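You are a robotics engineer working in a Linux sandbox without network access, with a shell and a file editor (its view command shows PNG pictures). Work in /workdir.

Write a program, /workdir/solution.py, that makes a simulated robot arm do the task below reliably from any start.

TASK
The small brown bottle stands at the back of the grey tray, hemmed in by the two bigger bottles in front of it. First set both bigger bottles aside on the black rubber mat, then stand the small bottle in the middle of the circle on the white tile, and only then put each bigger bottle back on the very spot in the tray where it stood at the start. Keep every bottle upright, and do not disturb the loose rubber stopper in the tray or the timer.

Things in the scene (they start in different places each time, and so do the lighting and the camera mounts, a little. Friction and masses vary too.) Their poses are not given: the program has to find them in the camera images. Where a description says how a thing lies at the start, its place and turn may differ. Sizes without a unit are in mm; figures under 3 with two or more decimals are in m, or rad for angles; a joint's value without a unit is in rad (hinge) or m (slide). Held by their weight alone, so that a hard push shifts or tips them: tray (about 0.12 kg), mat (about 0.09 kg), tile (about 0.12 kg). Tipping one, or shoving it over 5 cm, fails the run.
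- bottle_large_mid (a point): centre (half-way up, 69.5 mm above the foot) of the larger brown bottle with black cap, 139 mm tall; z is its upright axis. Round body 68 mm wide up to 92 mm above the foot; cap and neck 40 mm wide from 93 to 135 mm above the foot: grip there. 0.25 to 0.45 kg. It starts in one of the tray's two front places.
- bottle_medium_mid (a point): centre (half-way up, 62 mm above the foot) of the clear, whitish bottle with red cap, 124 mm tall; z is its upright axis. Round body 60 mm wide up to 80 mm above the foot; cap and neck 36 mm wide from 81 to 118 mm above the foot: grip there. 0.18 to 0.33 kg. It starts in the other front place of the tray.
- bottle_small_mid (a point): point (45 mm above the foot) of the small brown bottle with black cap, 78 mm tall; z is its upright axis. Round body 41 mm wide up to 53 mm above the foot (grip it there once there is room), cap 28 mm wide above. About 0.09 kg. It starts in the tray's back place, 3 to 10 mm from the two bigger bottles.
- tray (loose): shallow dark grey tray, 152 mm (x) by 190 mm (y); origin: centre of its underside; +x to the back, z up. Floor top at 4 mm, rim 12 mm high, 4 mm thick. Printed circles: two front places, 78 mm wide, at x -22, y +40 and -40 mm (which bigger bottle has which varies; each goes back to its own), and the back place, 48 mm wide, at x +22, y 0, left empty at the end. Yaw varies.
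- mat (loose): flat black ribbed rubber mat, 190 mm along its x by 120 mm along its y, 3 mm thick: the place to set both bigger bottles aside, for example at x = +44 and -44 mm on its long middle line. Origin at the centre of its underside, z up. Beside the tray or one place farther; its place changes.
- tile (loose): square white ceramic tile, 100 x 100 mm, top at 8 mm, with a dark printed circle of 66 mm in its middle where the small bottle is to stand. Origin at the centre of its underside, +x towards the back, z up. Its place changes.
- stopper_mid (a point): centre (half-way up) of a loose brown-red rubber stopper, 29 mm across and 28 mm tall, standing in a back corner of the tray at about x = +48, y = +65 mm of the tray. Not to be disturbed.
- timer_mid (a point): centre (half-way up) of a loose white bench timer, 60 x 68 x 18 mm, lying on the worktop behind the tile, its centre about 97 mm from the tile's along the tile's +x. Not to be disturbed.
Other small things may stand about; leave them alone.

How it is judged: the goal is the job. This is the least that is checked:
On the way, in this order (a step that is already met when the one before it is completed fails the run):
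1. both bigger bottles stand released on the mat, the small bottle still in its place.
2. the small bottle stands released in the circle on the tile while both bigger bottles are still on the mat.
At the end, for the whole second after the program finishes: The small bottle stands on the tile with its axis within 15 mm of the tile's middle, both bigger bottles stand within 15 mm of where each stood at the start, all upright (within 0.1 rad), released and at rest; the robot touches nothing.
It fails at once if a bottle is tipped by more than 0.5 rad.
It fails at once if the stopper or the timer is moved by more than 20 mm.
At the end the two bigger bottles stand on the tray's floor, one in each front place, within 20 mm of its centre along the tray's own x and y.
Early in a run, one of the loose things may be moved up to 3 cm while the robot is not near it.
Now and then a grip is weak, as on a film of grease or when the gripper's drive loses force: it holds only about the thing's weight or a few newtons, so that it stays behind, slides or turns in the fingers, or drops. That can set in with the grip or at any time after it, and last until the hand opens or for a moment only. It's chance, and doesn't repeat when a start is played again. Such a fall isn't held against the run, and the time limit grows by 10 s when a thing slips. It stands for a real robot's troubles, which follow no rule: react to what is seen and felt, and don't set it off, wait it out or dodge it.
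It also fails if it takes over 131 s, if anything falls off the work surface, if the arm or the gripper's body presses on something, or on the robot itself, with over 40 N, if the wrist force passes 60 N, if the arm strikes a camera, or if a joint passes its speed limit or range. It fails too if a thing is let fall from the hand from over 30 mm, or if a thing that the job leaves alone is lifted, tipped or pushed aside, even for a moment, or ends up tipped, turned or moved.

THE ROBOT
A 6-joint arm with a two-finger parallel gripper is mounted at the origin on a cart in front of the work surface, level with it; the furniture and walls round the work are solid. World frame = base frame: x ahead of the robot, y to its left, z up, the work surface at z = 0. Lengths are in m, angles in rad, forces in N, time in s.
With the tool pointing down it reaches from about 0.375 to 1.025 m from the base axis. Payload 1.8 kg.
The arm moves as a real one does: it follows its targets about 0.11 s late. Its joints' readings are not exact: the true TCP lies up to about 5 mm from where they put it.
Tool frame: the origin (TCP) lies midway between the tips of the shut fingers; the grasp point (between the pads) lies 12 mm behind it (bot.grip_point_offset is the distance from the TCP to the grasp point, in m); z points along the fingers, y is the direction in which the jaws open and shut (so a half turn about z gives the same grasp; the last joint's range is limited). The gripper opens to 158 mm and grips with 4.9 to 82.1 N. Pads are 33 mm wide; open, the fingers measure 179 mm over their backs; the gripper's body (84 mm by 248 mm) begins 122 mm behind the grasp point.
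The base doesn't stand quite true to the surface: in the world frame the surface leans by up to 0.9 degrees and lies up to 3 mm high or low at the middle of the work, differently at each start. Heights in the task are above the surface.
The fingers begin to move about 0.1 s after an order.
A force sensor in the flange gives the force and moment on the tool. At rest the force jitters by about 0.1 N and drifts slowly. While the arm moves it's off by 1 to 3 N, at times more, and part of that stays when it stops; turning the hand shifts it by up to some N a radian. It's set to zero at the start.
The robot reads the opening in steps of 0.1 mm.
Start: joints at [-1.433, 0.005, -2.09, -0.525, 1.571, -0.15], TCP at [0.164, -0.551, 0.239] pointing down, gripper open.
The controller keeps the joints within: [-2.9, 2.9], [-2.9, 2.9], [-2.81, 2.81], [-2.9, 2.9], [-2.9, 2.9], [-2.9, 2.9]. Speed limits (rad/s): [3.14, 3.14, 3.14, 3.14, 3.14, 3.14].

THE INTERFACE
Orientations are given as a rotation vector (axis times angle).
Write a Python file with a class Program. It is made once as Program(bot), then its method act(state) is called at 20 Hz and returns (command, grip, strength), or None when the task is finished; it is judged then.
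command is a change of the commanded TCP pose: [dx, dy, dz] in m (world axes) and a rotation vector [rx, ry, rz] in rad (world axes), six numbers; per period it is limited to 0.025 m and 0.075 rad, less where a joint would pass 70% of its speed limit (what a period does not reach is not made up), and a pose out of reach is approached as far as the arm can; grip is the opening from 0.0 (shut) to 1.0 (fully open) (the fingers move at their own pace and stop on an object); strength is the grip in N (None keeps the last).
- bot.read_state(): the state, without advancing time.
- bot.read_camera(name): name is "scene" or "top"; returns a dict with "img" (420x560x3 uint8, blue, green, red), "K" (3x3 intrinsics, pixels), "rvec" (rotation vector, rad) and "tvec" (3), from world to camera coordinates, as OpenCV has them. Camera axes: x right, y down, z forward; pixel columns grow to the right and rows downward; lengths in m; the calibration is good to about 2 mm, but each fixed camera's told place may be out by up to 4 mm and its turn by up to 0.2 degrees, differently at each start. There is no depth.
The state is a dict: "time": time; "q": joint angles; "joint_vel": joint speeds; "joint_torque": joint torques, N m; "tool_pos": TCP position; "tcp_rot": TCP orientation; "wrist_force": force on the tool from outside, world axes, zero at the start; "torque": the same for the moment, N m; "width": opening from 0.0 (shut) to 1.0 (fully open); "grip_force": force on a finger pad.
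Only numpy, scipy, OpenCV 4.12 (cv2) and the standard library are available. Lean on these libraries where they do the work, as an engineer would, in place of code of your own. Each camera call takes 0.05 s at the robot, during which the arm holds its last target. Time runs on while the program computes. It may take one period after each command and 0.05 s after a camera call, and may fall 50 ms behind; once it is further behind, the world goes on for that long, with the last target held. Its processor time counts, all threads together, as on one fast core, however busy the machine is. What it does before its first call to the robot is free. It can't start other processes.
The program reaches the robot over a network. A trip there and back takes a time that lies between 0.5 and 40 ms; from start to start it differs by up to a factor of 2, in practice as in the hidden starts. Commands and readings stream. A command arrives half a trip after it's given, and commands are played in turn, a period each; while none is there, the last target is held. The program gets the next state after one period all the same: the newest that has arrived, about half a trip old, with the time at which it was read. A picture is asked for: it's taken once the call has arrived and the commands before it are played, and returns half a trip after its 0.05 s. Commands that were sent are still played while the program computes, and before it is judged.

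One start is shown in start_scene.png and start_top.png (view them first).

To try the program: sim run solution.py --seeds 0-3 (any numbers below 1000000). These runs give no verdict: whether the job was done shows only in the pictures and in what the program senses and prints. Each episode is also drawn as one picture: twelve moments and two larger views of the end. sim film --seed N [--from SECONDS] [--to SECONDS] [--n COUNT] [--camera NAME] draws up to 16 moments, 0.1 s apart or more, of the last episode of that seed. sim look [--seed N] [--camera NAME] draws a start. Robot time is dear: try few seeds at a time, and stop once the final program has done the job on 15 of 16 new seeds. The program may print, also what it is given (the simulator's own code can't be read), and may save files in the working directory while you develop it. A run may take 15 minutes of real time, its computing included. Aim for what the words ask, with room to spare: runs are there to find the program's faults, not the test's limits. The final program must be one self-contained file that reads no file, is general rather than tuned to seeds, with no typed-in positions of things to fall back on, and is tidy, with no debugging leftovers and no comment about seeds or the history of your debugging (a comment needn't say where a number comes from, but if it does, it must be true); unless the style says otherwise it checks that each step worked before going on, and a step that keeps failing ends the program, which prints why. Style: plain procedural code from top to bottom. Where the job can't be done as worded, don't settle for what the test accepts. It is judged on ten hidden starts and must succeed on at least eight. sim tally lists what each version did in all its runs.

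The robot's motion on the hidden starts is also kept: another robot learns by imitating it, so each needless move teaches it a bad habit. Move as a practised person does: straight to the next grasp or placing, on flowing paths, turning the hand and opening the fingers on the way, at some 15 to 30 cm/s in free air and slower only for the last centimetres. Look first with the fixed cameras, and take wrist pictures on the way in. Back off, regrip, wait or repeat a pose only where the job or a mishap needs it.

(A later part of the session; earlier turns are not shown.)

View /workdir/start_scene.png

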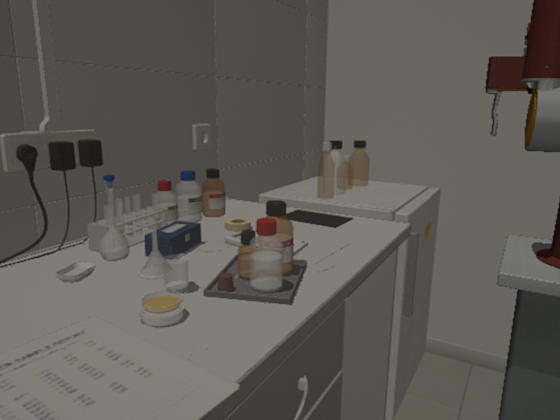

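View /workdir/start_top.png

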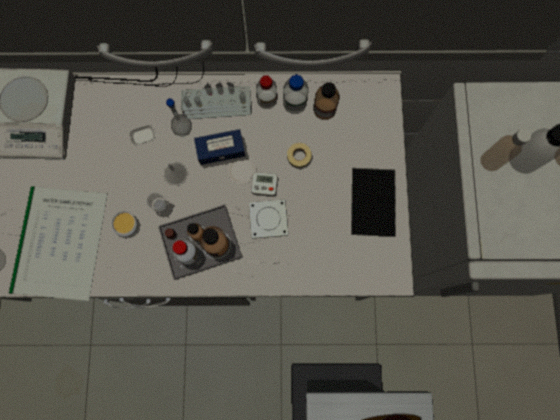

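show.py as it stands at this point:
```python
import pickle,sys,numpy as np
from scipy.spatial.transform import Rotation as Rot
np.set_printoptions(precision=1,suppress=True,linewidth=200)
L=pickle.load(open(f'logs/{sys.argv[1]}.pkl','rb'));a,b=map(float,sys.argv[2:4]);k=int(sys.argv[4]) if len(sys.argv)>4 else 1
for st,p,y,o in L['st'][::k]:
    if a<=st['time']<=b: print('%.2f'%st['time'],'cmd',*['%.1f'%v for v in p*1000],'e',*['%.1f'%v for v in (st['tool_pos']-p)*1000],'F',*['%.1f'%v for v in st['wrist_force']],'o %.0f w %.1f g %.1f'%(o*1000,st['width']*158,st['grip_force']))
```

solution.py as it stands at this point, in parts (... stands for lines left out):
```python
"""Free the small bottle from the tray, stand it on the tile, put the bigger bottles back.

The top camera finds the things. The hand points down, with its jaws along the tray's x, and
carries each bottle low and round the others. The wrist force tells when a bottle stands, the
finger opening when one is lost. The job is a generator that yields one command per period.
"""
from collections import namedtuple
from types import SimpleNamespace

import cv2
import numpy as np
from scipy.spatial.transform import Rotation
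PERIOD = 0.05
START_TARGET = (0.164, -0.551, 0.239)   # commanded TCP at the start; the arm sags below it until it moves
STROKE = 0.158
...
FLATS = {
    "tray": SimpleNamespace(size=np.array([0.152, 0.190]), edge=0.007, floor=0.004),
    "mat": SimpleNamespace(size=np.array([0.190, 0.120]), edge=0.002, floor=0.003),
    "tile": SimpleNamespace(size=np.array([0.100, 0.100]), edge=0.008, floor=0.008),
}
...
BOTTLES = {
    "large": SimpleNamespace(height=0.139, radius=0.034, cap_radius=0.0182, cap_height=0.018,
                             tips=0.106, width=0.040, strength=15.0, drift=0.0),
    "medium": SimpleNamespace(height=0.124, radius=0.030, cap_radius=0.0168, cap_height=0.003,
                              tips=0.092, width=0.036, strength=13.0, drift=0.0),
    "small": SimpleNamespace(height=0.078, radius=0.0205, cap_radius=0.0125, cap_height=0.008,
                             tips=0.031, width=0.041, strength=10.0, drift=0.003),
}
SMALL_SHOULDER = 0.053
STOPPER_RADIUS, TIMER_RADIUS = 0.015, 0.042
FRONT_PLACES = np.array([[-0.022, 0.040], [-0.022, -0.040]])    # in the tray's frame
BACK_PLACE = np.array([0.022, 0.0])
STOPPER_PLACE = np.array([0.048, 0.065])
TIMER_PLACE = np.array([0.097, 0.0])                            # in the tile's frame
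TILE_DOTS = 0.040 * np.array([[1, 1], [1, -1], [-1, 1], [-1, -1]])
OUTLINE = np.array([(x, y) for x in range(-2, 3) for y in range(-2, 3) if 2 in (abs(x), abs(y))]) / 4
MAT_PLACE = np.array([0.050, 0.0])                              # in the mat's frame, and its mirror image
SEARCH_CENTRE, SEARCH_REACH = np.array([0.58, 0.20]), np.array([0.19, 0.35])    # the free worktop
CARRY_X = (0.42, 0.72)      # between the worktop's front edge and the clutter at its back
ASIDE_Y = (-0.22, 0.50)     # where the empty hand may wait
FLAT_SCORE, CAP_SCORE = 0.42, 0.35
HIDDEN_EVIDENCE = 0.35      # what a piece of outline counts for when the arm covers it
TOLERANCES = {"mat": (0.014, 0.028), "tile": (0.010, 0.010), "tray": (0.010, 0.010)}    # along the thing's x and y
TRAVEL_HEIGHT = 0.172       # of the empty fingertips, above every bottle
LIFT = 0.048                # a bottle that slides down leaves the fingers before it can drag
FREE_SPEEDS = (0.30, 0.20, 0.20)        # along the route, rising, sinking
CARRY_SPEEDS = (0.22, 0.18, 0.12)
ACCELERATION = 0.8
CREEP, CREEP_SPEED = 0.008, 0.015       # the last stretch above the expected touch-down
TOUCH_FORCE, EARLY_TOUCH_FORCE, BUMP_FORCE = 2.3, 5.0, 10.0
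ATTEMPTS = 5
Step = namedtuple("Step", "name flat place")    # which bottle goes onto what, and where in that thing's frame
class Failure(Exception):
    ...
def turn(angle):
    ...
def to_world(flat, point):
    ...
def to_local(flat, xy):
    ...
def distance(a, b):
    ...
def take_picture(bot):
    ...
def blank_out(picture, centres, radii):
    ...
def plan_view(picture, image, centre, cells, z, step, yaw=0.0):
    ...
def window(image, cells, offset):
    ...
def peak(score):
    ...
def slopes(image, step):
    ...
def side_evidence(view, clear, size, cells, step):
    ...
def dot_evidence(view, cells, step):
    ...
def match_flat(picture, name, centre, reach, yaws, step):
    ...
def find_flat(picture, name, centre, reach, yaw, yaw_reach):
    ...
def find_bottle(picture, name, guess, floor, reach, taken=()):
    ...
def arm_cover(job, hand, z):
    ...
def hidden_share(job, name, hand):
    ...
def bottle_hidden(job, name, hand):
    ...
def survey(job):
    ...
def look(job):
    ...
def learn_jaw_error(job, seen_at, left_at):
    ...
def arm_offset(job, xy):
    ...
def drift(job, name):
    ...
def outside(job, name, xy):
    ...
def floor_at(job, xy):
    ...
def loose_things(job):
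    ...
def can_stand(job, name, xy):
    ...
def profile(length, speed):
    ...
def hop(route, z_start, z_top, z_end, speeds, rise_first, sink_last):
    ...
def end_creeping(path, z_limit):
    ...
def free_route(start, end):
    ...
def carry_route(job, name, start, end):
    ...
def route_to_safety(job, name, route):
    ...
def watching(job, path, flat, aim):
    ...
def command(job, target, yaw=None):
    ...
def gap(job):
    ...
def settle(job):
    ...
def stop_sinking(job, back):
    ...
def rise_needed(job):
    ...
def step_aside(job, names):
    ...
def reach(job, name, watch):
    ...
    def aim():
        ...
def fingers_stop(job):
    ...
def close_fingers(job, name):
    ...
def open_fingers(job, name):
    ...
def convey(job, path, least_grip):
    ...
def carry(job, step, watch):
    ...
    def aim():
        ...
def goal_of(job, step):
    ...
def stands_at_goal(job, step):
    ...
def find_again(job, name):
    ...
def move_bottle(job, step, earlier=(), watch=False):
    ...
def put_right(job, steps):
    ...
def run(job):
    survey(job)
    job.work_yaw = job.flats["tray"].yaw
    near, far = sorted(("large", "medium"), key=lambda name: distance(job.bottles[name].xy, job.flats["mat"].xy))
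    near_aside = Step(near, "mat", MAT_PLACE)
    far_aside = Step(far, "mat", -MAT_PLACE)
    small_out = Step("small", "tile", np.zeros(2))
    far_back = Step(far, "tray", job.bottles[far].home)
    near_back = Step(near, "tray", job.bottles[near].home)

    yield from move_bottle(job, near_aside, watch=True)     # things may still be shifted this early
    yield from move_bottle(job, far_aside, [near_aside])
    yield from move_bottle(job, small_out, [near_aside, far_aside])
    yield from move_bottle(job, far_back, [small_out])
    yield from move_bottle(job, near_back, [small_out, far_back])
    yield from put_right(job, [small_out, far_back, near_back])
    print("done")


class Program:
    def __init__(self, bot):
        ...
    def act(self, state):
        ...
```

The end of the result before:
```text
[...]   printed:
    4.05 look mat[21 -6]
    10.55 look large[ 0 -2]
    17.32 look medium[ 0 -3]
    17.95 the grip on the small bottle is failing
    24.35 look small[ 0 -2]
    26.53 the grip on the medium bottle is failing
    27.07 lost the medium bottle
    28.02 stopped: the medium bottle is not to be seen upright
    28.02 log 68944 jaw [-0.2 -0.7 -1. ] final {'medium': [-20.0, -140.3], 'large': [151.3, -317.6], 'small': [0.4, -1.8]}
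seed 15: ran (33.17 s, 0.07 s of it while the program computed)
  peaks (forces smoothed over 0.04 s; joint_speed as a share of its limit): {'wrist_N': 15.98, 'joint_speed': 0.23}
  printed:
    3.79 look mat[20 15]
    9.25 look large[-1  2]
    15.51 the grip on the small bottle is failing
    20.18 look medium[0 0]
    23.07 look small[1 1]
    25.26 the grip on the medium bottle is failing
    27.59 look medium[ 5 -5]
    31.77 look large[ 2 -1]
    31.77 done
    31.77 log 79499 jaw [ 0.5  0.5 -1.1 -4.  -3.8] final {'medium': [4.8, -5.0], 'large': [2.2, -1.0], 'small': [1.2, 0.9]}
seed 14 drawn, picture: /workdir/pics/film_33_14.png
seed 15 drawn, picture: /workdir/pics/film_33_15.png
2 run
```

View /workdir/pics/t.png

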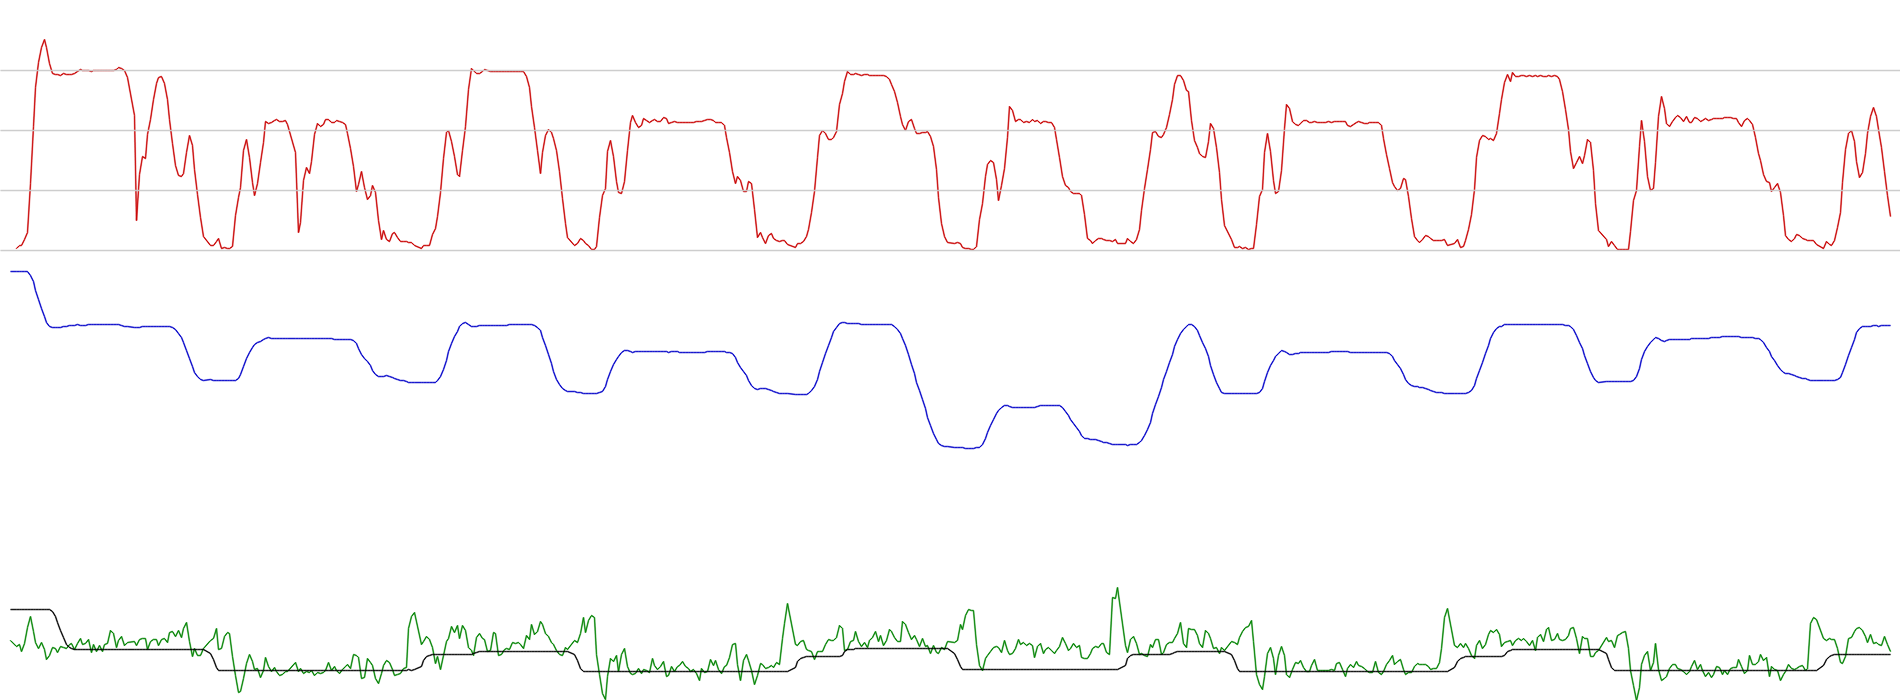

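```bash
cd /workdir; sim film --seed 14 --from 26.1 --to 27.2 --n 12 --camera top; python3 show.py 68944 26.1 26.7; python3 show.py 68944 17.6 19.6;python3 -c "
import pickle;L=pickle.load(open('logs/68944.pkl','rb'));print(L['looks'][-1][3],L['looks'][-1][1])"
```

View /workdir/pics/film_33_14.png

```text
picture: /workdir/pics/part_5_14.png
26.13 cmd 440.4 145.3 143.0 e -1.4 -43.5 -0.6 F -0.5 0.3 -2.1 o 0 w 35.9 g 13.0
26.18 cmd 441.0 156.2 143.0 e -4.0 -43.4 -1.5 F -0.8 1.2 -3.6 o 0 w 35.9 g 13.0
26.23 cmd 441.8 167.1 143.0 e -5.5 -43.9 -1.7 F -0.0 0.2 -3.4 o 0 w 35.9 g 13.0
26.28 cmd 442.8 178.0 143.0 e -6.3 -43.8 -1.6 F -0.5 0.5 -2.4 o 0 w 35.9 g 13.0
26.33 cmd 444.0 188.9 143.0 e -7.4 -43.9 -1.6 F -0.3 -0.1 -2.4 o 0 w 35.9 g 13.0
26.38 cmd 445.4 199.7 143.0 e -8.5 -44.1 -1.9 F 0.2 0.0 -2.8 o 0 w 36.3 g 13.0
26.43 cmd 446.9 210.5 143.0 e -9.0 -44.1 -1.7 F -0.9 0.6 -1.1 o 0 w 36.7 g 13.0
26.48 cmd 446.9 210.5 143.0 e -7.7 -33.3 -1.3 F -0.4 -0.8 0.0 o 0 w 36.8 g 0.0
26.53 cmd 446.9 210.5 143.0 e -6.6 -22.6 -1.5 F -0.3 1.0 -0.6 o 0 w 36.8 g 0.0
26.58 cmd 446.9 210.5 143.0 e -5.5 -11.9 -1.7 F 0.6 3.5 -0.0 o 0 w 36.8 g 0.0
26.63 cmd 446.9 210.5 143.0 e -4.3 -5.4 -1.4 F -0.0 3.6 -0.2 o 0 w 35.7 g 0.0
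26.68 cmd 446.9 210.5 143.0 e -3.1 -3.5 -1.2 F 0.8 0.6 -0.6 o 0 w 26.8 g 0.0
17.60 cmd 507.4 306.3 35.0 e 0.3 -0.1 0.3 F -0.6 0.1 0.8 o 0 w 40.8 g 10.0
17.65 cmd 507.4 306.3 35.8 e 0.3 -0.0 -0.5 F -0.7 -0.4 1.5 o 0 w 40.8 g 10.0
17.70 cmd 507.4 306.3 38.0 e 0.4 0.0 -2.8 F -1.1 -0.4 2.3 o 0 w 40.8 g 10.0
17.75 cmd 507.4 306.3 42.0 e 0.4 0.0 -6.8 F -1.0 -0.1 2.0 o 0 w 40.8 g 10.0
17.80 cmd 507.4 306.3 47.8 e 0.4 0.1 -12.6 F -0.3 0.1 0.8 o 0 w 40.8 g 10.0
17.85 cmd 507.4 306.3 55.0 e 0.2 0.1 -19.8 F 0.2 0.5 -0.7 o 0 w 41.1 g 10.0
17.90 cmd 507.4 306.3 55.0 e -1.1 -0.6 -19.1 F -0.9 0.6 -2.7 o 0 w 41.5 g 0.1
17.95 cmd 507.4 306.3 55.0 e -2.8 -1.2 -16.0 F -0.6 0.1 -2.4 o 0 w 41.8 g 0.1
18.00 cmd 507.4 306.3 55.0 e -3.3 -1.2 -10.2 F -0.4 -0.4 -1.1 o 0 w 41.8 g 0.1
18.05 cmd 507.4 306.3 55.0 e -2.0 -0.3 -4.2 F 0.8 0.6 0.3 o 0 w 40.6 g 2.5
18.10 cmd 507.4 306.3 55.0 e -1.0 -0.0 -1.7 F 1.5 0.9 -0.2 o 0 w 40.1 g 10.0
18.15 cmd 507.4 306.3 55.0 e -1.5 -0.9 -1.7 F 0.4 -0.4 -1.6 o 0 w 39.9 g 10.0
18.20 cmd 507.4 306.3 54.2 e -2.5 -0.9 -1.6 F -0.7 0.4 -1.6 o 0 w 39.9 g 10.0
18.25 cmd 507.4 306.3 52.2 e -2.8 -0.8 0.3 F -0.9 0.9 -1.8 o 0 w 39.9 g 10.0
18.30 cmd 507.4 306.3 49.0 e -2.0 -0.8 4.0 F -1.0 -0.3 -1.7 o 0 w 39.9 g 10.0
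18.35 cmd 507.4 306.3 45.8 e -1.4 -0.6 7.6 F -0.1 0.2 -1.5 o 0 w 39.9 g 10.0
18.40 cmd 507.4 306.3 43.8 e -1.4 -0.3 9.7 F -0.2 0.7 -1.1 o 0 w 39.9 g 10.0
18.45 cmd 507.4 306.3 43.0 e -0.9 -0.0 9.4 F -0.1 0.0 -0.4 o 0 w 39.9 g 10.0
18.50 cmd 507.4 306.3 51.6 e -0.1 0.3 -1.5 F -5.9 -1.4 12.5 o 0 w 40.1 g 10.1
18.55 cmd 507.4 306.3 51.6 e 2.0 1.3 -2.0 F -3.8 -1.2 13.0 o 71 w 40.2 g 10.0
18.60 cmd 507.4 306.3 51.6 e 3.5 1.9 -2.3 F -4.1 -0.4 17.3 o 71 w 40.2 g 10.0
18.73 cmd 507.4 306.3 51.6 e 0.4 0.3 -1.9 F -1.1 0.2 -0.2 o 71 w 46.7 g 0.0
18.78 cmd 507.9 306.3 51.6 e -0.1 0.4 -1.6 F -0.4 1.0 -0.2 o 71 w 58.7 g 0.0
18.83 cmd 508.9 306.2 51.6 e -1.3 0.2 -1.4 F -0.6 0.2 -0.5 o 81 w 66.7 g 0.0
18.88 cmd 510.0 306.1 51.6 e -2.7 0.3 -1.5 F -0.0 0.3 -0.3 o 81 w 69.5 g 0.0
18.93 cmd 510.4 306.1 51.6 e -3.4 0.2 -1.6 F -0.4 0.4 -0.4 o 81 w 70.5 g 0.0
18.98 cmd 510.4 306.1 50.5 e -3.3 0.1 -0.7 F -0.8 -0.2 -0.6 o 81 w 72.0 g 0.0
19.03 cmd 510.4 306.1 47.7 e -2.9 0.4 2.4 F -0.6 0.0 -1.5 o 81 w 77.6 g 0.0
19.08 cmd 510.4 306.1 43.3 e -1.6 1.0 7.8 F -0.3 0.2 -0.8 o 81 w 79.9 g 0.0
19.13 cmd 510.4 306.1 38.8 e -0.6 1.3 12.9 F 0.2 0.6 -0.2 o 81 w 80.6 g 0.0
19.18 cmd 510.4 306.1 36.1 e -0.6 1.4 15.1 F -0.5 -0.3 1.1 o 81 w 80.8 g 0.0
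19.23 cmd 510.4 306.1 35.0 e -0.5 1.8 13.4 F -0.5 1.2 0.4 o 81 w 81.0 g 0.0
19.28 cmd 510.4 306.1 35.0 e -0.1 1.5 9.1 F -0.7 -0.4 -0.2 o 81 w 81.0 g 0.0
19.33 cmd 510.4 306.1 35.0 e 0.1 1.4 5.0 F -0.2 -0.2 -1.2 o 81 w 81.0 g 0.0
19.38 cmd 510.4 306.1 35.0 e -0.0 1.6 2.1 F -0.1 0.6 -1.7 o 0 w 81.0 g 0.0
19.43 cmd 510.4 306.1 35.0 e 0.2 1.8 0.9 F -0.4 0.4 -1.1 o 0 w 81.0 g 0.0
19.57 cmd 510.4 306.1 35.0 e 0.6 2.0 0.9 F -0.5 0.2 -0.4 o 0 w 74.5 g 0.0
{'tray': array([0.48764006, 0.30893043]), 'mat': array([ 0.56167663, -0.04757637]), 'tile': array([0.51997342, 0.10764811]), 'medium': array([0.44767402, 0.21045793]), 'large': array([ 0.61173496, -0.04618623]), 'small': array([0.52041675, 0.10584221])} -0.07999999999999996
```

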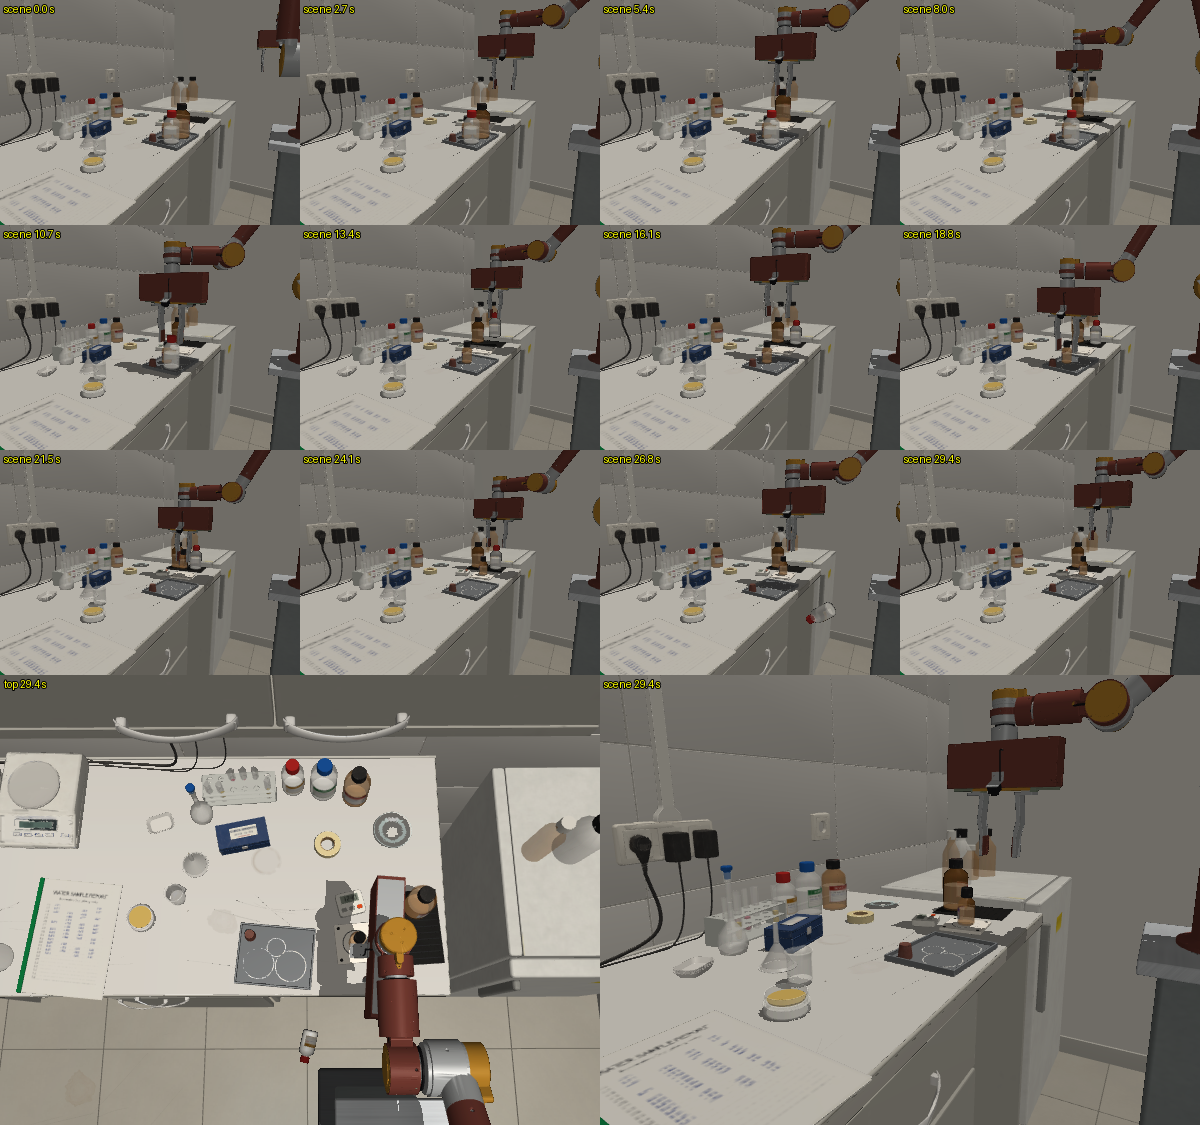

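```bash
cd /workdir; python3 - <<'E'
s=open('solution.py').read()
s=s.replace('''    yield from put_right(job, [small_out, far_back, near_back])
    print("done")
''','''    final = [small_out, far_back, near_back]
    yield from put_right(job, final)
    print("done:", ", ".join(
        f"{step.name} bottle {1000 * distance(job.bottles[step.name].xy, goal_of(job, step)):.0f} mm off its place"
        for step in final))
''')
s=s.replace("finger opening when one is lost.","fingers' opening and force when a grip fails.").replace("fails. The job is a generator that yields one command per period.","fails.\nThe job (see run) is a generator that yields one command per period.")
open('solution.py','w').write(s)
E
cat solution.py; awk 'length>120' solution.py
```

```text
"""Free the small bottle from the tray, stand it on the tile, put the bigger bottles back.

The top camera finds the things. The hand points down, with its jaws along the tray's x, and
carries each bottle low and round the others. The wrist force tells when a bottle stands, the
fingers' opening and force when a grip fails.
The job (see run) is a generator that yields one command per period.
"""
from collections import namedtuple
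from types import SimpleNamespace

import cv2
import numpy as np
from scipy.spatial.transform import Rotation

PERIOD = 0.05
START_TARGET = (0.164, -0.551, 0.239)   # commanded TCP at the start; the arm sags below it until it moves
STROKE = 0.158

# Flat things: outline, height of the outline as seen from above, height that a bottle stands at.
FLATS = {
    "tray": SimpleNamespace(size=np.array([0.152, 0.190]), edge=0.007, floor=0.004),
    "mat": SimpleNamespace(size=np.array([0.190, 0.120]), edge=0.002, floor=0.003),
    "tile": SimpleNamespace(size=np.array([0.100, 0.100]), edge=0.008, floor=0.008),
}
# Bottles. cap_radius, cap_height: the part of the cap that shows from above. tips: fingertip height
# above the foot; width: the bottle's there. strength: grip in N, light so that a bottle that lands early
# slides in the fingers. drift: how far beyond the TCP, along the jaws, it tends to end up when set down.
BOTTLES = {
    "large": SimpleNamespace(height=0.139, radius=0.034, cap_radius=0.0182, cap_height=0.018,
                             tips=0.106, width=0.040, strength=15.0, drift=0.0),
    "medium": SimpleNamespace(height=0.124, radius=0.030, cap_radius=0.0168, cap_height=0.003,
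                              tips=0.092, width=0.036, strength=13.0, drift=0.0),
    "small": SimpleNamespace(height=0.078, radius=0.0205, cap_radius=0.0125, cap_height=0.008,
                             tips=0.031, width=0.041, strength=10.0, drift=0.003),
}
SMALL_SHOULDER = 0.053
STOPPER_RADIUS, TIMER_RADIUS = 0.015, 0.042
FRONT_PLACES = np.array([[-0.022, 0.040], [-0.022, -0.040]])    # in the tray's frame
BACK_PLACE = np.array([0.022, 0.0])
STOPPER_PLACE = np.array([0.048, 0.065])
TIMER_PLACE = np.array([0.097, 0.0])                            # in the tile's frame
TILE_DOTS = 0.040 * np.array([[1, 1], [1, -1], [-1, 1], [-1, -1]])
OUTLINE = np.array([(x, y) for x in range(-2, 3) for y in range(-2, 3) if 2 in (abs(x), abs(y))]) / 4
MAT_PLACE = np.array([0.050, 0.0])                              # in the mat's frame, and its mirror image

SEARCH_CENTRE, SEARCH_REACH = np.array([0.58, 0.20]), np.array([0.19, 0.35])    # the free worktop
CARRY_X = (0.42, 0.72)      # between the worktop's front edge and the clutter at its back
ASIDE_Y = (-0.22, 0.50)     # where the empty hand may wait
FLAT_SCORE, CAP_SCORE = 0.42, 0.35
HIDDEN_EVIDENCE = 0.35      # what a piece of outline counts for when the arm covers it
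TOLERANCES = {"mat": (0.014, 0.028), "tile": (0.010, 0.010), "tray": (0.010, 0.010)}    # along the thing's x and y

TRAVEL_HEIGHT = 0.172       # of the empty fingertips, above every bottle
LIFT = 0.048                # a bottle that slides down leaves the fingers before it can drag
FREE_SPEEDS = (0.30, 0.20, 0.20)        # along the route, rising, sinking
CARRY_SPEEDS = (0.22, 0.18, 0.12)
ACCELERATION = 0.8
CREEP, CREEP_SPEED = 0.008, 0.015       # the last stretch above the expected touch-down
TOUCH_FORCE, EARLY_TOUCH_FORCE, BUMP_FORCE = 2.3, 5.0, 10.0
ATTEMPTS = 5

Step = namedtuple("Step", "name flat place")    # which bottle goes onto what, and where in that thing's frame


class Failure(Exception):
    """The job cannot go on."""


# ---------------------------------------------------------------- geometry

def turn(angle):
    return np.array([[np.cos(angle), -np.sin(angle)], [np.sin(angle), np.cos(angle)]])


def to_world(flat, point):
    return flat.xy + turn(flat.yaw) @ point


def to_local(flat, xy):
    return turn(-flat.yaw) @ (xy - flat.xy)


def distance(a, b):
    return float(np.linalg.norm(a[:2] - b[:2]))


# ---------------------------------------------------------------- finding things in a picture

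def take_picture(bot):
    shot = bot.read_camera("top")
    rotation = cv2.Rodrigues(np.asarray(shot["rvec"], float))[0]
    shift = np.asarray(shot["tvec"], float).ravel()
    colour = shot["img"].astype(np.float32)
    grey = np.log(cv2.cvtColor(colour, cv2.COLOR_BGR2GRAY) + 10)
    return SimpleNamespace(colour=colour, grey=grey, clear=np.ones_like(grey),
                           projection=np.asarray(shot["K"]) @ np.c_[rotation, shift], eye=-rotation.T @ shift)


def blank_out(picture, centres, radii):
    """Mark discs on the worktop as not visible."""
    for (x, y), radius in zip(centres, radii):
        middle, rim = (p[:2] / p[2] for p in np.array([[x, y, 0, 1], [x, y + radius, 0, 1]]) @ picture.projection.T)
        cv2.circle(picture.clear, (round(middle[0]), round(middle[1])), round(distance(middle, rim)), 0.0, -1)


def plan_view(picture, image, centre, cells, z, step, yaw=0.0):
    """The plane at height z round centre; rows run along the turned x, columns along the turned y."""
    axes = turn(yaw) * step
    plane = np.zeros((4, 3))
    plane[:2, :2], plane[:2, 2], plane[2:, 2] = axes[:, ::-1], centre - axes @ cells, (z, 1)
    return cv2.warpPerspective(image, picture.projection @ plane, (2 * int(cells[1]) + 1, 2 * int(cells[0]) + 1),
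                               flags=cv2.INTER_LINEAR | cv2.WARP_INVERSE_MAP, borderMode=cv2.BORDER_REPLICATE)


def window(image, cells, offset):
    """The image's middle, cells to each side, read offset cells away."""
    row, column = (np.array(image.shape) - 1) / 2 + offset
    return cv2.getRectSubPix(image, (2 * int(cells[1]) + 1, 2 * int(cells[0]) + 1), (column, row))


def peak(score):
    """Value of the maximum and its sub-cell offset from the middle."""
    i, j = np.unravel_index(np.argmax(score), score.shape)
    at = np.array([i, j], float)
    for axis, (line, k) in enumerate(((score[:, j], i), (score[i], j))):
        if 0 < k < len(line) - 1:
            before, top, after = line[k - 1:k + 2]
            at[axis] += 0.5 * (before - after) / min(before - 2 * top + after, -1e-9)
    return float(score[i, j]), at - (np.array(score.shape) - 1) / 2


def slopes(image, step):
    """Change over 8 mm along the rows' and the columns' direction."""
    smooth = cv2.GaussianBlur(image, (0, 0), 0.0015 / step)
    return [cv2.Sobel(smooth, cv2.CV_32F, axis, 1 - axis, scale=0.001 / step) for axis in (0, 1)]


def side_evidence(view, clear, size, cells, step):
    """For each side of a dark rectangle, how well it shows at each place of the centre."""
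    sides = []
    for axis, slope in enumerate(slopes(view, step)):
        length = int(0.9 * size[1 - axis] / step) | 1
        edge = np.tanh(slope / 0.5) * clear
        for sign in (1, -1):
            side = cv2.blur(sign * edge + HIDDEN_EVIDENCE * (1 - clear), (1, length) if axis else (length, 1))
            sides.append(window(side, cells, sign * size * np.eye(2)[axis] / 2 / step))
    return sides


def dot_evidence(view, cells, step):
    """For each of the tile's corner dots, how well it shows on a bright ground."""
    smooth = cv2.GaussianBlur(view, (0, 0), 0.0015 / step)
    ground = cv2.morphologyEx(smooth, cv2.MORPH_CLOSE, np.ones((int(0.014 / step) | 1,) * 2, np.uint8))
    bright = np.clip((ground - np.percentile(view[::4, ::4], 85) + 0.7) / 0.3, 0, 1).astype(np.float32)
    dots = np.tanh((ground - smooth) / 0.4) * bright
    return [window(dots, cells, dot / step) for dot in TILE_DOTS]


def match_flat(picture, name, centre, reach, yaws, step):
    flat, matches = FLATS[name], []
    for yaw in yaws:
        cells = np.ceil(np.abs(turn(yaw)) @ reach / step)
        padded = cells + np.ceil((flat.size / 2 + 0.012) / step)
        view, clear = (plan_view(picture, image, centre, padded, flat.edge, step, yaw)
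                       for image in (picture.grey, picture.clear))
        if name == "tile":
            parts = dot_evidence(view, cells, step)
        else:
            parts = side_evidence(view, clear, flat.size, cells, step)
        score, at = peak((np.mean(parts, 0) + np.min(parts, 0)) / 2)
        matches.append(SimpleNamespace(score=score, xy=centre + turn(yaw) @ at * step, yaw=yaw))
    return max(matches, key=lambda match: match.score)


def find_flat(picture, name, centre, reach, yaw, yaw_reach):
    """The best pose of the tray, mat or tile within reach of a guess."""
    rough = match_flat(picture, name, centre, reach, yaw + np.arange(-yaw_reach, yaw_reach + 0.01, 0.08), 0.0035)
    return match_flat(picture, name, rough.xy, np.full(2, 0.006), rough.yaw + 0.02 * np.arange(-2, 3), 0.002)


def find_bottle(picture, name, guess, floor, reach, taken=()):
    """The best place of an upright bottle within reach of a guess and off the taken places, by its cap's outline."""
    bottle, step = BOTTLES[name], 0.0015
    z = floor + bottle.height - bottle.cap_height / 2
    cells = np.full(2, np.ceil(reach / step))
    blue, green, red = cv2.split(plan_view(picture, picture.colour, guess, cells + 22, z, step))
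    if name == "medium":    # a red cap
        features = [2 * (green - red) / (np.percentile(red - green, 99) + 15)]
        inside = np.clip((1 - green / (red + 5)) / 0.6, 0, 1)
    else:                   # a dark cap on a brown shoulder
        light, brown = red / (np.percentile(red, 90) + 10), np.maximum(red - blue, 0)
        features = [2 * light, 2 * brown / (np.percentile(brown, 97) + 10)]
        inside = np.clip((0.65 - light) / 0.2, 0, 1) * np.clip(2.5 - blue / (red + 5), 0, 1)
    lean = (guess - picture.eye[:2]) / (picture.eye[2] - z) * bottle.cap_height / 2
    votes = []
    for feature in features:
        along_x, along_y = slopes(feature, step)
        for angle in np.linspace(0, 2 * np.pi, 20, endpoint=False):
            normal = turn(angle)[:, 0]
            rim = (normal * bottle.cap_radius + np.sign(normal @ lean) * lean) / step
            votes.append(np.tanh(normal[0] * window(along_x, cells, rim) + normal[1] * window(along_y, cells, rim)))
    scores = np.mean(votes, 0) * window(cv2.blur(inside, (9, 9)), cells, 0)
    for xy in taken:
        row, column = (xy - guess) / step + cells
        cv2.circle(scores, (round(column), round(row)), round(0.03 / step), -1.0, -1)
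    score, at = peak(scores)
    return SimpleNamespace(score=score, xy=guess + at * step)


def arm_cover(job, hand, z):
    """Centres and radii of discs at height z that the arm hides from the camera, with its TCP at hand."""
    share = np.linspace(0, 1, 9)[:, None]
    jaws, arm = turn(job.yaw), turn(np.arctan2(hand[1], hand[0]) - 0.04)
    body = (2 * share - 1) * 0.10 * jaws[:, 0]
    bracket = share * 0.06 * jaws[:, 1]
    link = -share * 0.20 * arm[:, 0]
    housing = link[-1] - share * 0.13 * arm[:, 1]
    heights = hand[2] + np.repeat([0.135, 0.235, 0.16, 0.33, 0.33], len(share))
    half_widths = np.repeat([0.040, 0.040, 0.020, 0.040, 0.050], len(share))
    scale = (job.eye[2] - z) / (job.eye[2] - heights)
    points = hand[:2] + np.vstack([body, body, bracket, link, housing])
    return job.eye[:2] + (points - job.eye[:2]) * scale[:, None], half_widths * scale


def hidden_share(job, name, hand):
    """How much of the outline of the tray, mat or tile the arm hides."""
    flat = job.flats[name]
    outline = flat.xy + (OUTLINE * FLATS[name].size) @ turn(flat.yaw).T
    centres, radii = arm_cover(job, hand, 0.0)
    return np.mean((np.linalg.norm(outline[:, None] - centres, axis=2) < radii).any(axis=1))


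def bottle_hidden(job, name, hand):
    known, bottle = job.bottles[name], BOTTLES[name]
    centres, radii = arm_cover(job, hand, known.floor + bottle.height)
    return bool(np.any(np.linalg.norm(known.xy - centres, axis=1) < radii + bottle.cap_radius + 0.008))


# ---------------------------------------------------------------- keeping track of the scene

def survey(job):
    """Find everything, with the arm still out of the way."""
    picture = take_picture(job.bot)
    job.eye = picture.eye
    for name in FLATS:
        job.flats[name] = find_flat(picture, name, SEARCH_CENTRE, SEARCH_REACH, 0.0, 0.80 if name == "tile" else 0.56)
        if job.flats[name].score < FLAT_SCORE:
            raise Failure(f"cannot find the {name}")
    tray, floor = job.flats["tray"], FLATS["tray"].floor
    reds = [find_bottle(picture, "medium", to_world(tray, place), floor, 0.02) for place in FRONT_PLACES]
    side = int(reds[1].score > reds[0].score)
    for name, place in (("medium", FRONT_PLACES[side]), ("large", FRONT_PLACES[1 - side]), ("small", BACK_PLACE)):
        match = find_bottle(picture, name, to_world(tray, place), floor, 0.02)
        if match.score < CAP_SCORE:
            raise Failure(f"cannot find the {name} bottle")
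        job.bottles[name] = SimpleNamespace(xy=match.xy, floor=floor, home=to_local(tray, match.xy),
                                            seen=True, left_at=None, doubt=0.04)
    job.timer = to_world(job.flats["tile"], TIMER_PLACE)


def look(job):
    """Update whatever the arm does not hide."""
    hand = np.asarray(job.state["tool_pos"])
    picture = take_picture(job.bot)
    centres, radii = arm_cover(job, hand, 0.0)
    blank_out(picture, centres, radii + 0.005)
    for name, flat in job.flats.items():
        if hidden_share(job, name, hand) <= (0.0 if name == "tile" else 0.5):
            match = find_flat(picture, name, flat.xy, np.full(2, 0.04), flat.yaw, 0.16)
            moved = distance(match.xy, flat.xy) > 0.006 or abs(match.yaw - flat.yaw) > 0.07
            if moved and match.score >= FLAT_SCORE:
                job.flats[name] = match
    for name, known in job.bottles.items():
        if name == job.held or bottle_hidden(job, name, hand):
            continue
        others = [other.xy for other in job.bottles.values() if other is not known]
        match = find_bottle(picture, name, known.xy, known.floor, known.doubt, others)
        if match.score >= CAP_SCORE:
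            if known.left_at is not None:
                learn_jaw_error(job, match.xy, known.left_at)
            known.xy, known.floor = match.xy, floor_at(job, match.xy)
            known.seen, known.left_at, known.doubt = True, None, 0.04


def learn_jaw_error(job, seen_at, left_at):
    """The jaws centre a bottle, so where it is then seen tells how arm and camera disagree along them."""
    error = (left_at - seen_at) @ turn(job.yaw)[:, 0]
    if abs(error) < 0.018:
        job.jaw_errors.append((seen_at, error))


def arm_offset(job, xy):
    """What to add to a place in the camera's terms to get the TCP there. Nearby measurements count most."""
    if not job.jaw_errors:
        return np.zeros(2)
    weights = [1 / (distance(place, xy) ** 2 + 0.1 ** 2) for place, _ in job.jaw_errors]
    return turn(job.yaw)[:, 0] * np.average([error for _, error in job.jaw_errors], weights=weights)


def drift(job, name):
    return turn(job.yaw)[:, 0] * BOTTLES[name].drift
< truncated lines 302-352 >
...xis in (0, 1))
    return np.c_[x, y, z_start + up * rise - down * sink, along]


def end_creeping(path, z_limit):
    """Replace a path's final braking by a slow, even descent to z_limit."""
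    step = CREEP_SPEED * PERIOD
    while len(path) > 1 and path[-2, 3] == 1 and path[-2, 2] - path[-1, 2] < step:
        path = path[:-1]
    return np.vstack([path] + [[*path[-1, :2], z, 1.0] for z in np.arange(path[-1, 2] - step, z_limit, -step)])


def free_route(start, end):
    """A straight line, bent outwards where it would pass too near the base."""
    line = np.linspace(start, end, 60)
    radii = np.linalg.norm(line, axis=1)
    bulge = np.sin(np.linspace(0, np.pi, 60)) * max(min(0.44, radii[0], radii[-1]) - radii.min(), 0.0)
    return line * (1 + bulge / radii)[:, None]


def carry_route(job, name, start, end):
    """The shortest gentle curve that keeps a carried bottle off the others, the stopper and the timer."""
    start, end = complex(*start), complex(*end)
    span = end - start
    ahead = np.repeat([0.0, 0.17, 0.33], 17) * span
    aside = np.tile(np.linspace(-0.24, 0.24, 17), 3) * 1j * np.exp(1j * np.angle(span))
    t = np.linspace(0, 1, 30)
    curves = ((1 - t) ** 3 * start + 3 * t * (1 - t) ** 2 * (start + ahead + aside)[:, None, None]
              + 3 * t ** 2 * (1 - t) * (end - ahead + aside)[:, None] + t ** 3 * end).reshape(-1, len(t))
    own = BOTTLES[name].radius
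    swept = max(own, 0.036)     # the small bottle is narrower than the fingers round it
    obstacles = [(known.xy, BOTTLES[other].radius + swept + 0.022, 3000.0)
                 for other, known in job.bottles.items() if other != name]
    obstacles += [(xy, radius + own + 0.008, 100.0) for xy, radius in loose_things(job)]
    x_range = min(CARRY_X[0], start.real, end.real), max(CARRY_X[1], start.real, end.real)
    penalty = 500.0 * np.abs(curves.real - np.clip(curves.real, *x_range))
    from_start, from_end = np.abs(curves - start), np.abs(curves - end)
    for xy, room, weight in obstacles:
        away = np.abs(curves - complex(*xy))
        wanted = np.minimum(room, np.minimum(away[0, 0] + 0.4 * from_start, away[0, -1] + 0.4 * from_end))
        penalty += weight * np.maximum(wanted - away, 0)
    best = curves[np.argmin((np.abs(np.diff(curves)) * (1 + penalty[:, 1:])).sum(axis=1))]
    return np.c_[best.real, best.imag]


def route_to_safety(job, name, route):
    """The part of a route from the hand to the nearest spot where the bottle can stand, rather ahead than back."""
    here = int(np.argmin(np.linalg.norm(route - job.target[:2], axis=1)))
    spots = [k for k, xy in enumerate(route) if can_stand(job, name, xy - arm_offset(job, xy))] + [0, len(route) - 1]
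    best = min(spots, key=lambda k: distance(route[k], job.target) + 0.03 * (k < here))
    if distance(route[-1], job.target) < 0.08 and best >= here:
        best = len(route) - 1
    between = route[here + 1:best] if best > here else route[best + 1:here][::-1]
    return np.vstack([job.target[:2], between, route[best]])


def watching(job, path, flat, aim):
    """Go through a path's rows, with a last look before the arm hides a flat thing.

    The move eases for the picture, and its remainder bends to wherever aim() has moved.
    """
    look_at = next((k for k, row in enumerate(path) if hidden_share(job, flat, row[:3]) > 0.35), 0) - 1
    if not 0 < look_at < len(path) - 2 or path[look_at, 3] > 0.9:
        yield from path
        return
    planned, shift, looked, k = aim(), np.zeros(2), False, 0.0
    while k < len(path) - 1:
        if k >= look_at and not looked:
            look(job)
            shift, looked = aim() - planned, True
        row = path[int(k)] + (path[int(k) + 1] - path[int(k)]) * (k % 1)
        bend = np.clip((row[3] - path[look_at, 3]) / (1 - path[look_at, 3]), 0, 1)
        yield row + np.r_[shift * bend, 0.0, 0.0]
        k += 1 - 0.45 * np.exp(-((k - look_at) / 2) ** 2)
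    yield path[-1] + np.r_[shift, 0.0, 0.0]


# ---------------------------------------------------------------- moving

def command(job, target, yaw=None):
    """Spend one period going to target."""
    twist = 0.0 if yaw is None else yaw - job.yaw
    change = target - job.target
    change *= min(1.0, 0.024 / max(np.linalg.norm(change), 1e-9))
    job.target, job.yaw = job.target + change, job.yaw + twist
    job.state = yield np.r_[change, 0.0, 0.0, twist], job.opening / STROKE, job.strength
    job.upward_forces.append(float(job.state["wrist_force"][2]))


def gap(job):
    return job.state["width"] * STROKE


def settle(job):
    """Let the arm catch up with its target."""
    for _ in range(10):
        if np.linalg.norm(job.state["tool_pos"] - job.target) < 0.004:
            return
        yield from command(job, job.target)


def stop_sinking(job, back):
    """Take back the part of a descent that the arm has not yet followed."""
    yield from command(job, np.r_[job.target[:2], max(job.target[2], job.state["tool_pos"][2] + back)])


def rise_needed(job):
    """How far the fingertips must rise to get clear of a bottle between or beside them."""
    tops = [known.floor + BOTTLES[name].height + 0.008 for name, known in job.bottles.items()
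            if distance(known.xy, job.target) < 0.07]
    return max(tops, default=0.0) - job.target[2]


def step_aside(job, names):
    """Move the empty hand just far enough for the camera to see these bottles, and look."""
    for spot in [job.target[:2] + [0.0, side * way] for way in np.arange(0.0, 0.6, 0.02) for side in (-1, 1)]:
        hands = [np.r_[spot + [0.0, slack], TRAVEL_HEIGHT] for slack in (-0.02, 0.02)]
        if ASIDE_Y[0] < spot[1] < ASIDE_Y[1] and not any(bottle_hidden(job, n, h) for n in names for h in hands):
            break
    else:
        raise Failure("no place for the hand from which the camera sees the bottles")
    for row in hop(free_route(job.target[:2], spot), job.target[2], TRAVEL_HEIGHT, TRAVEL_HEIGHT,
                   FREE_SPEEDS, rise_needed(job), 0.0):
        yield from command(job, row[:3])
    yield from settle(job)
    look(job)


def reach(job, name, watch):
    """Bring the open fingers round a bottle. False if they bump into something."""
    known, bottle = job.bottles[name], BOTTLES[name]

    def aim():
        return known.xy + arm_offset(job, known.xy)

    z_top = job.target[2] if distance(aim(), job.target) < 0.01 else TRAVEL_HEIGHT
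    path = hop(free_route(job.target[:2], aim()), job.target[2], z_top, known.floor + bottle.tips,
               FREE_SPEEDS, rise_needed(job), bottle.height - bottle.tips + 0.005)
    first_yaw = job.yaw
    for row in watching(job, path, "tray", aim) if watch else path:
        if row[3] > 0.15:
            job.opening = bottle.width + 0.040
        yield from command(job, row[:3], first_yaw + row[3] * (job.work_yaw - first_yaw))
        if job.upward_forces[-1] > BUMP_FORCE:
            yield from stop_sinking(job, 0.01)
            return False
    yield from settle(job)
    return True


def fingers_stop(job):
    """Wait until the closing fingers press on something or are shut."""
    for _ in range(15):
        before = gap(job)
        yield from command(job, job.target)
        if gap(job) < 0.015 or (abs(gap(job) - before) < 0.0005 and job.state["grip_force"] > 0.3):
            return


def close_fingers(job, name):
    """Close on a bottle, looking round meanwhile. True if the fingers stop at its width."""
    job.opening, job.strength, job.held = 0.0, BOTTLES[name].strength, name
    yield from command(job, job.target)
    look(job)
    yield from fingers_stop(job)
    return abs(gap(job) - BOTTLES[name].width) < 0.006


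def open_fingers(job, name):
    """Let go of a bottle, looking round meanwhile."""
    job.opening = BOTTLES[name].width + 0.030
    yield from command(job, job.target)
    look(job)
    job.held = None
    for _ in range(30):
        yield from command(job, job.target)
        if gap(job) > job.opening - 0.020:
            return
    raise Failure("the fingers do not open")


def convey(job, path, least_grip):
    """Follow a path with a bottle until it stands (True), or the grip weakens or shifts (False)."""
    width, arrived = gap(job), None
    for row in path:
        sinking = job.target[2] - row[2]
        yield from command(job, row[:3])
        if abs(gap(job) - width) > 0.004 or job.state["grip_force"] < least_grip:
            yield from stop_sinking(job, 0.0)
            return False
        if row[3] == 1 and sinking > 0:
            if arrived is None:
                arrived, hanging = len(job.upward_forces), np.median(job.upward_forces[-14:])
            creeping = sinking < 1.1 * CREEP_SPEED * PERIOD and len(job.upward_forces) - arrived > 5
            if job.upward_forces[-1] - hanging > (TOUCH_FORCE if creeping else EARLY_TOUCH_FORCE):
                yield from stop_sinking(job, 0.0015)
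                return True
    raise Failure("felt no surface under the bottle")


def carry(job, step, watch):
    """Lift the held bottle and stand it at its goal, or nearby if the grip fails. False if it is lost."""
    bottle = BOTTLES[step.name]

    def aim():
        goal = goal_of(job, step)
        return goal + arm_offset(job, goal) - drift(job, step.name)

    route = carry_route(job, step.name, job.target[:2], aim())
    z_end = FLATS[step.flat].floor + bottle.tips
    path = hop(route, job.target[2], job.target[2] + LIFT, z_end + CREEP, CARRY_SPEEDS, 0.038, 0.022)
    path = end_creeping(path, z_end - 0.025)
    if (yield from convey(job, watching(job, path, step.flat, aim) if watch else path, 0.7 * bottle.strength)):
        return True
    print(f"the grip on the {step.name} bottle is failing")
    for _ in range(3):
        if abs(gap(job) - bottle.width) > 0.003 or job.state["grip_force"] < 0.3:
            yield from fingers_stop(job)
        if gap(job) < 0.015:
            return False
        by_cap = step.name == "small" and gap(job) < bottle.width - 0.004
        way = route_to_safety(job, step.name, route)
        z_end = floor_at(job, way[-1]) + (SMALL_SHOULDER if by_cap else bottle.tips)
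        path = hop(way, job.target[2], job.target[2], min(z_end + CREEP, job.target[2]), CARRY_SPEEDS, 0.0, 0.022)
        if (yield from convey(job, end_creeping(path, z_end - 0.035), 0.0)):
            return True
    raise Failure(f"the {step.name} bottle keeps shifting in the fingers")


# ---------------------------------------------------------------- the job

def goal_of(job, step):
    return to_world(job.flats[step.flat], step.place)


def stands_at_goal(job, step):
    error = to_local(job.flats[step.flat], job.bottles[step.name].xy) - step.place
    return np.linalg.norm(error / TOLERANCES[step.flat]) < 1


def find_again(job, name):
    """Get out of the way and find a bottle."""
    known = job.bottles[name]
    known.seen, known.left_at, known.doubt = False, None, 0.07
    yield from step_aside(job, [name])
    if not known.seen:
        raise Failure(f"the {name} bottle is not to be seen upright")


def move_bottle(job, step, earlier=(), watch=False):
    """Move one bottle to its goal. It is lifted only while the bottles of the earlier steps are in place."""
    name, known = step.name, job.bottles[step.name]
    for _ in range(ATTEMPTS):
        if not ((yield from reach(job, name, watch)) and (yield from close_fingers(job, name))):
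            print(f"missed the {name} bottle")
            yield from open_fingers(job, name)
            yield from find_again(job, name)
            continue
        if not all(stands_at_goal(job, other) for other in earlier):
            yield from open_fingers(job, name)
            yield from put_right(job, earlier)
            continue
        stands = yield from carry(job, step, watch)
        known.seen, known.left_at = False, job.target[:2] + drift(job, name)
        known.xy = known.left_at - arm_offset(job, known.left_at)
        known.floor = floor_at(job, known.xy)
        arrived = stands and stands_at_goal(job, step)
        yield from open_fingers(job, name)
        if arrived:
            return
        if not stands:
            print(f"lost the {name} bottle")
            yield from find_again(job, name)
    raise Failure(f"could not move the {name} bottle to the {step.flat} in {ATTEMPTS} attempts")


def put_right(job, steps):
    """Check by sight that these steps' bottles stand at their goals, and move any that does not."""
    for _ in range(ATTEMPTS):
        unseen = [step.name for step in steps if not job.bottles[step.name].seen]
        if unseen:
            yield from step_aside(job, unseen)
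        for name in unseen:
            if not job.bottles[name].seen:
                yield from find_again(job, name)
        astray = [step for step in steps if not stands_at_goal(job, step)]
        if not astray:
            return
        print(f"the {astray[0].name} bottle is off its place on the {astray[0].flat}")
        yield from move_bottle(job, astray[0])
    raise Failure("a bottle does not stay at its place")


def run(job):
    survey(job)
    job.work_yaw = job.flats["tray"].yaw
    near, far = sorted(("large", "medium"), key=lambda name: distance(job.bottles[name].xy, job.flats["mat"].xy))
    near_aside = Step(near, "mat", MAT_PLACE)
    far_aside = Step(far, "mat", -MAT_PLACE)
    small_out = Step("small", "tile", np.zeros(2))
    far_back = Step(far, "tray", job.bottles[far].home)
    near_back = Step(near, "tray", job.bottles[near].home)

    yield from move_bottle(job, near_aside, watch=True)     # things may still be shifted this early
    yield from move_bottle(job, far_aside, [near_aside])
    yield from move_bottle(job, small_out, [near_aside, far_aside])
    yield from move_bottle(job, far_back, [small_out])
    yield from move_bottle(job, near_back, [small_out, far_back])
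    final = [small_out, far_back, near_back]
    yield from put_right(job, final)
    print("done:", ", ".join(
        f"{step.name} bottle {1000 * distance(job.bottles[step.name].xy, goal_of(job, step)):.0f} mm off its place"
        for step in final))


class Program:
    def __init__(self, bot):
        cv2.setNumThreads(1)
        state = bot.read_state()
        jaws = -Rotation.from_rotvec(state["tcp_rot"]).as_matrix()[:2, 1]
        self.job = SimpleNamespace(
            bot=bot, state=state, target=np.array(START_TARGET), yaw=np.arctan2(jaws[1], jaws[0]), work_yaw=None,
            opening=STROKE, strength=None, held=None, upward_forces=[], jaw_errors=[],
            flats={}, bottles={}, timer=None, eye=None)
        self.commands = run(self.job)
        self.started = False

    def act(self, state):
        try:
            order = self.commands.send(state if self.started else None)
            self.started = True
            return order
        except StopIteration:
            return None
        except Failure as reason:
            print(f"stopped: {reason}")
            return None
```

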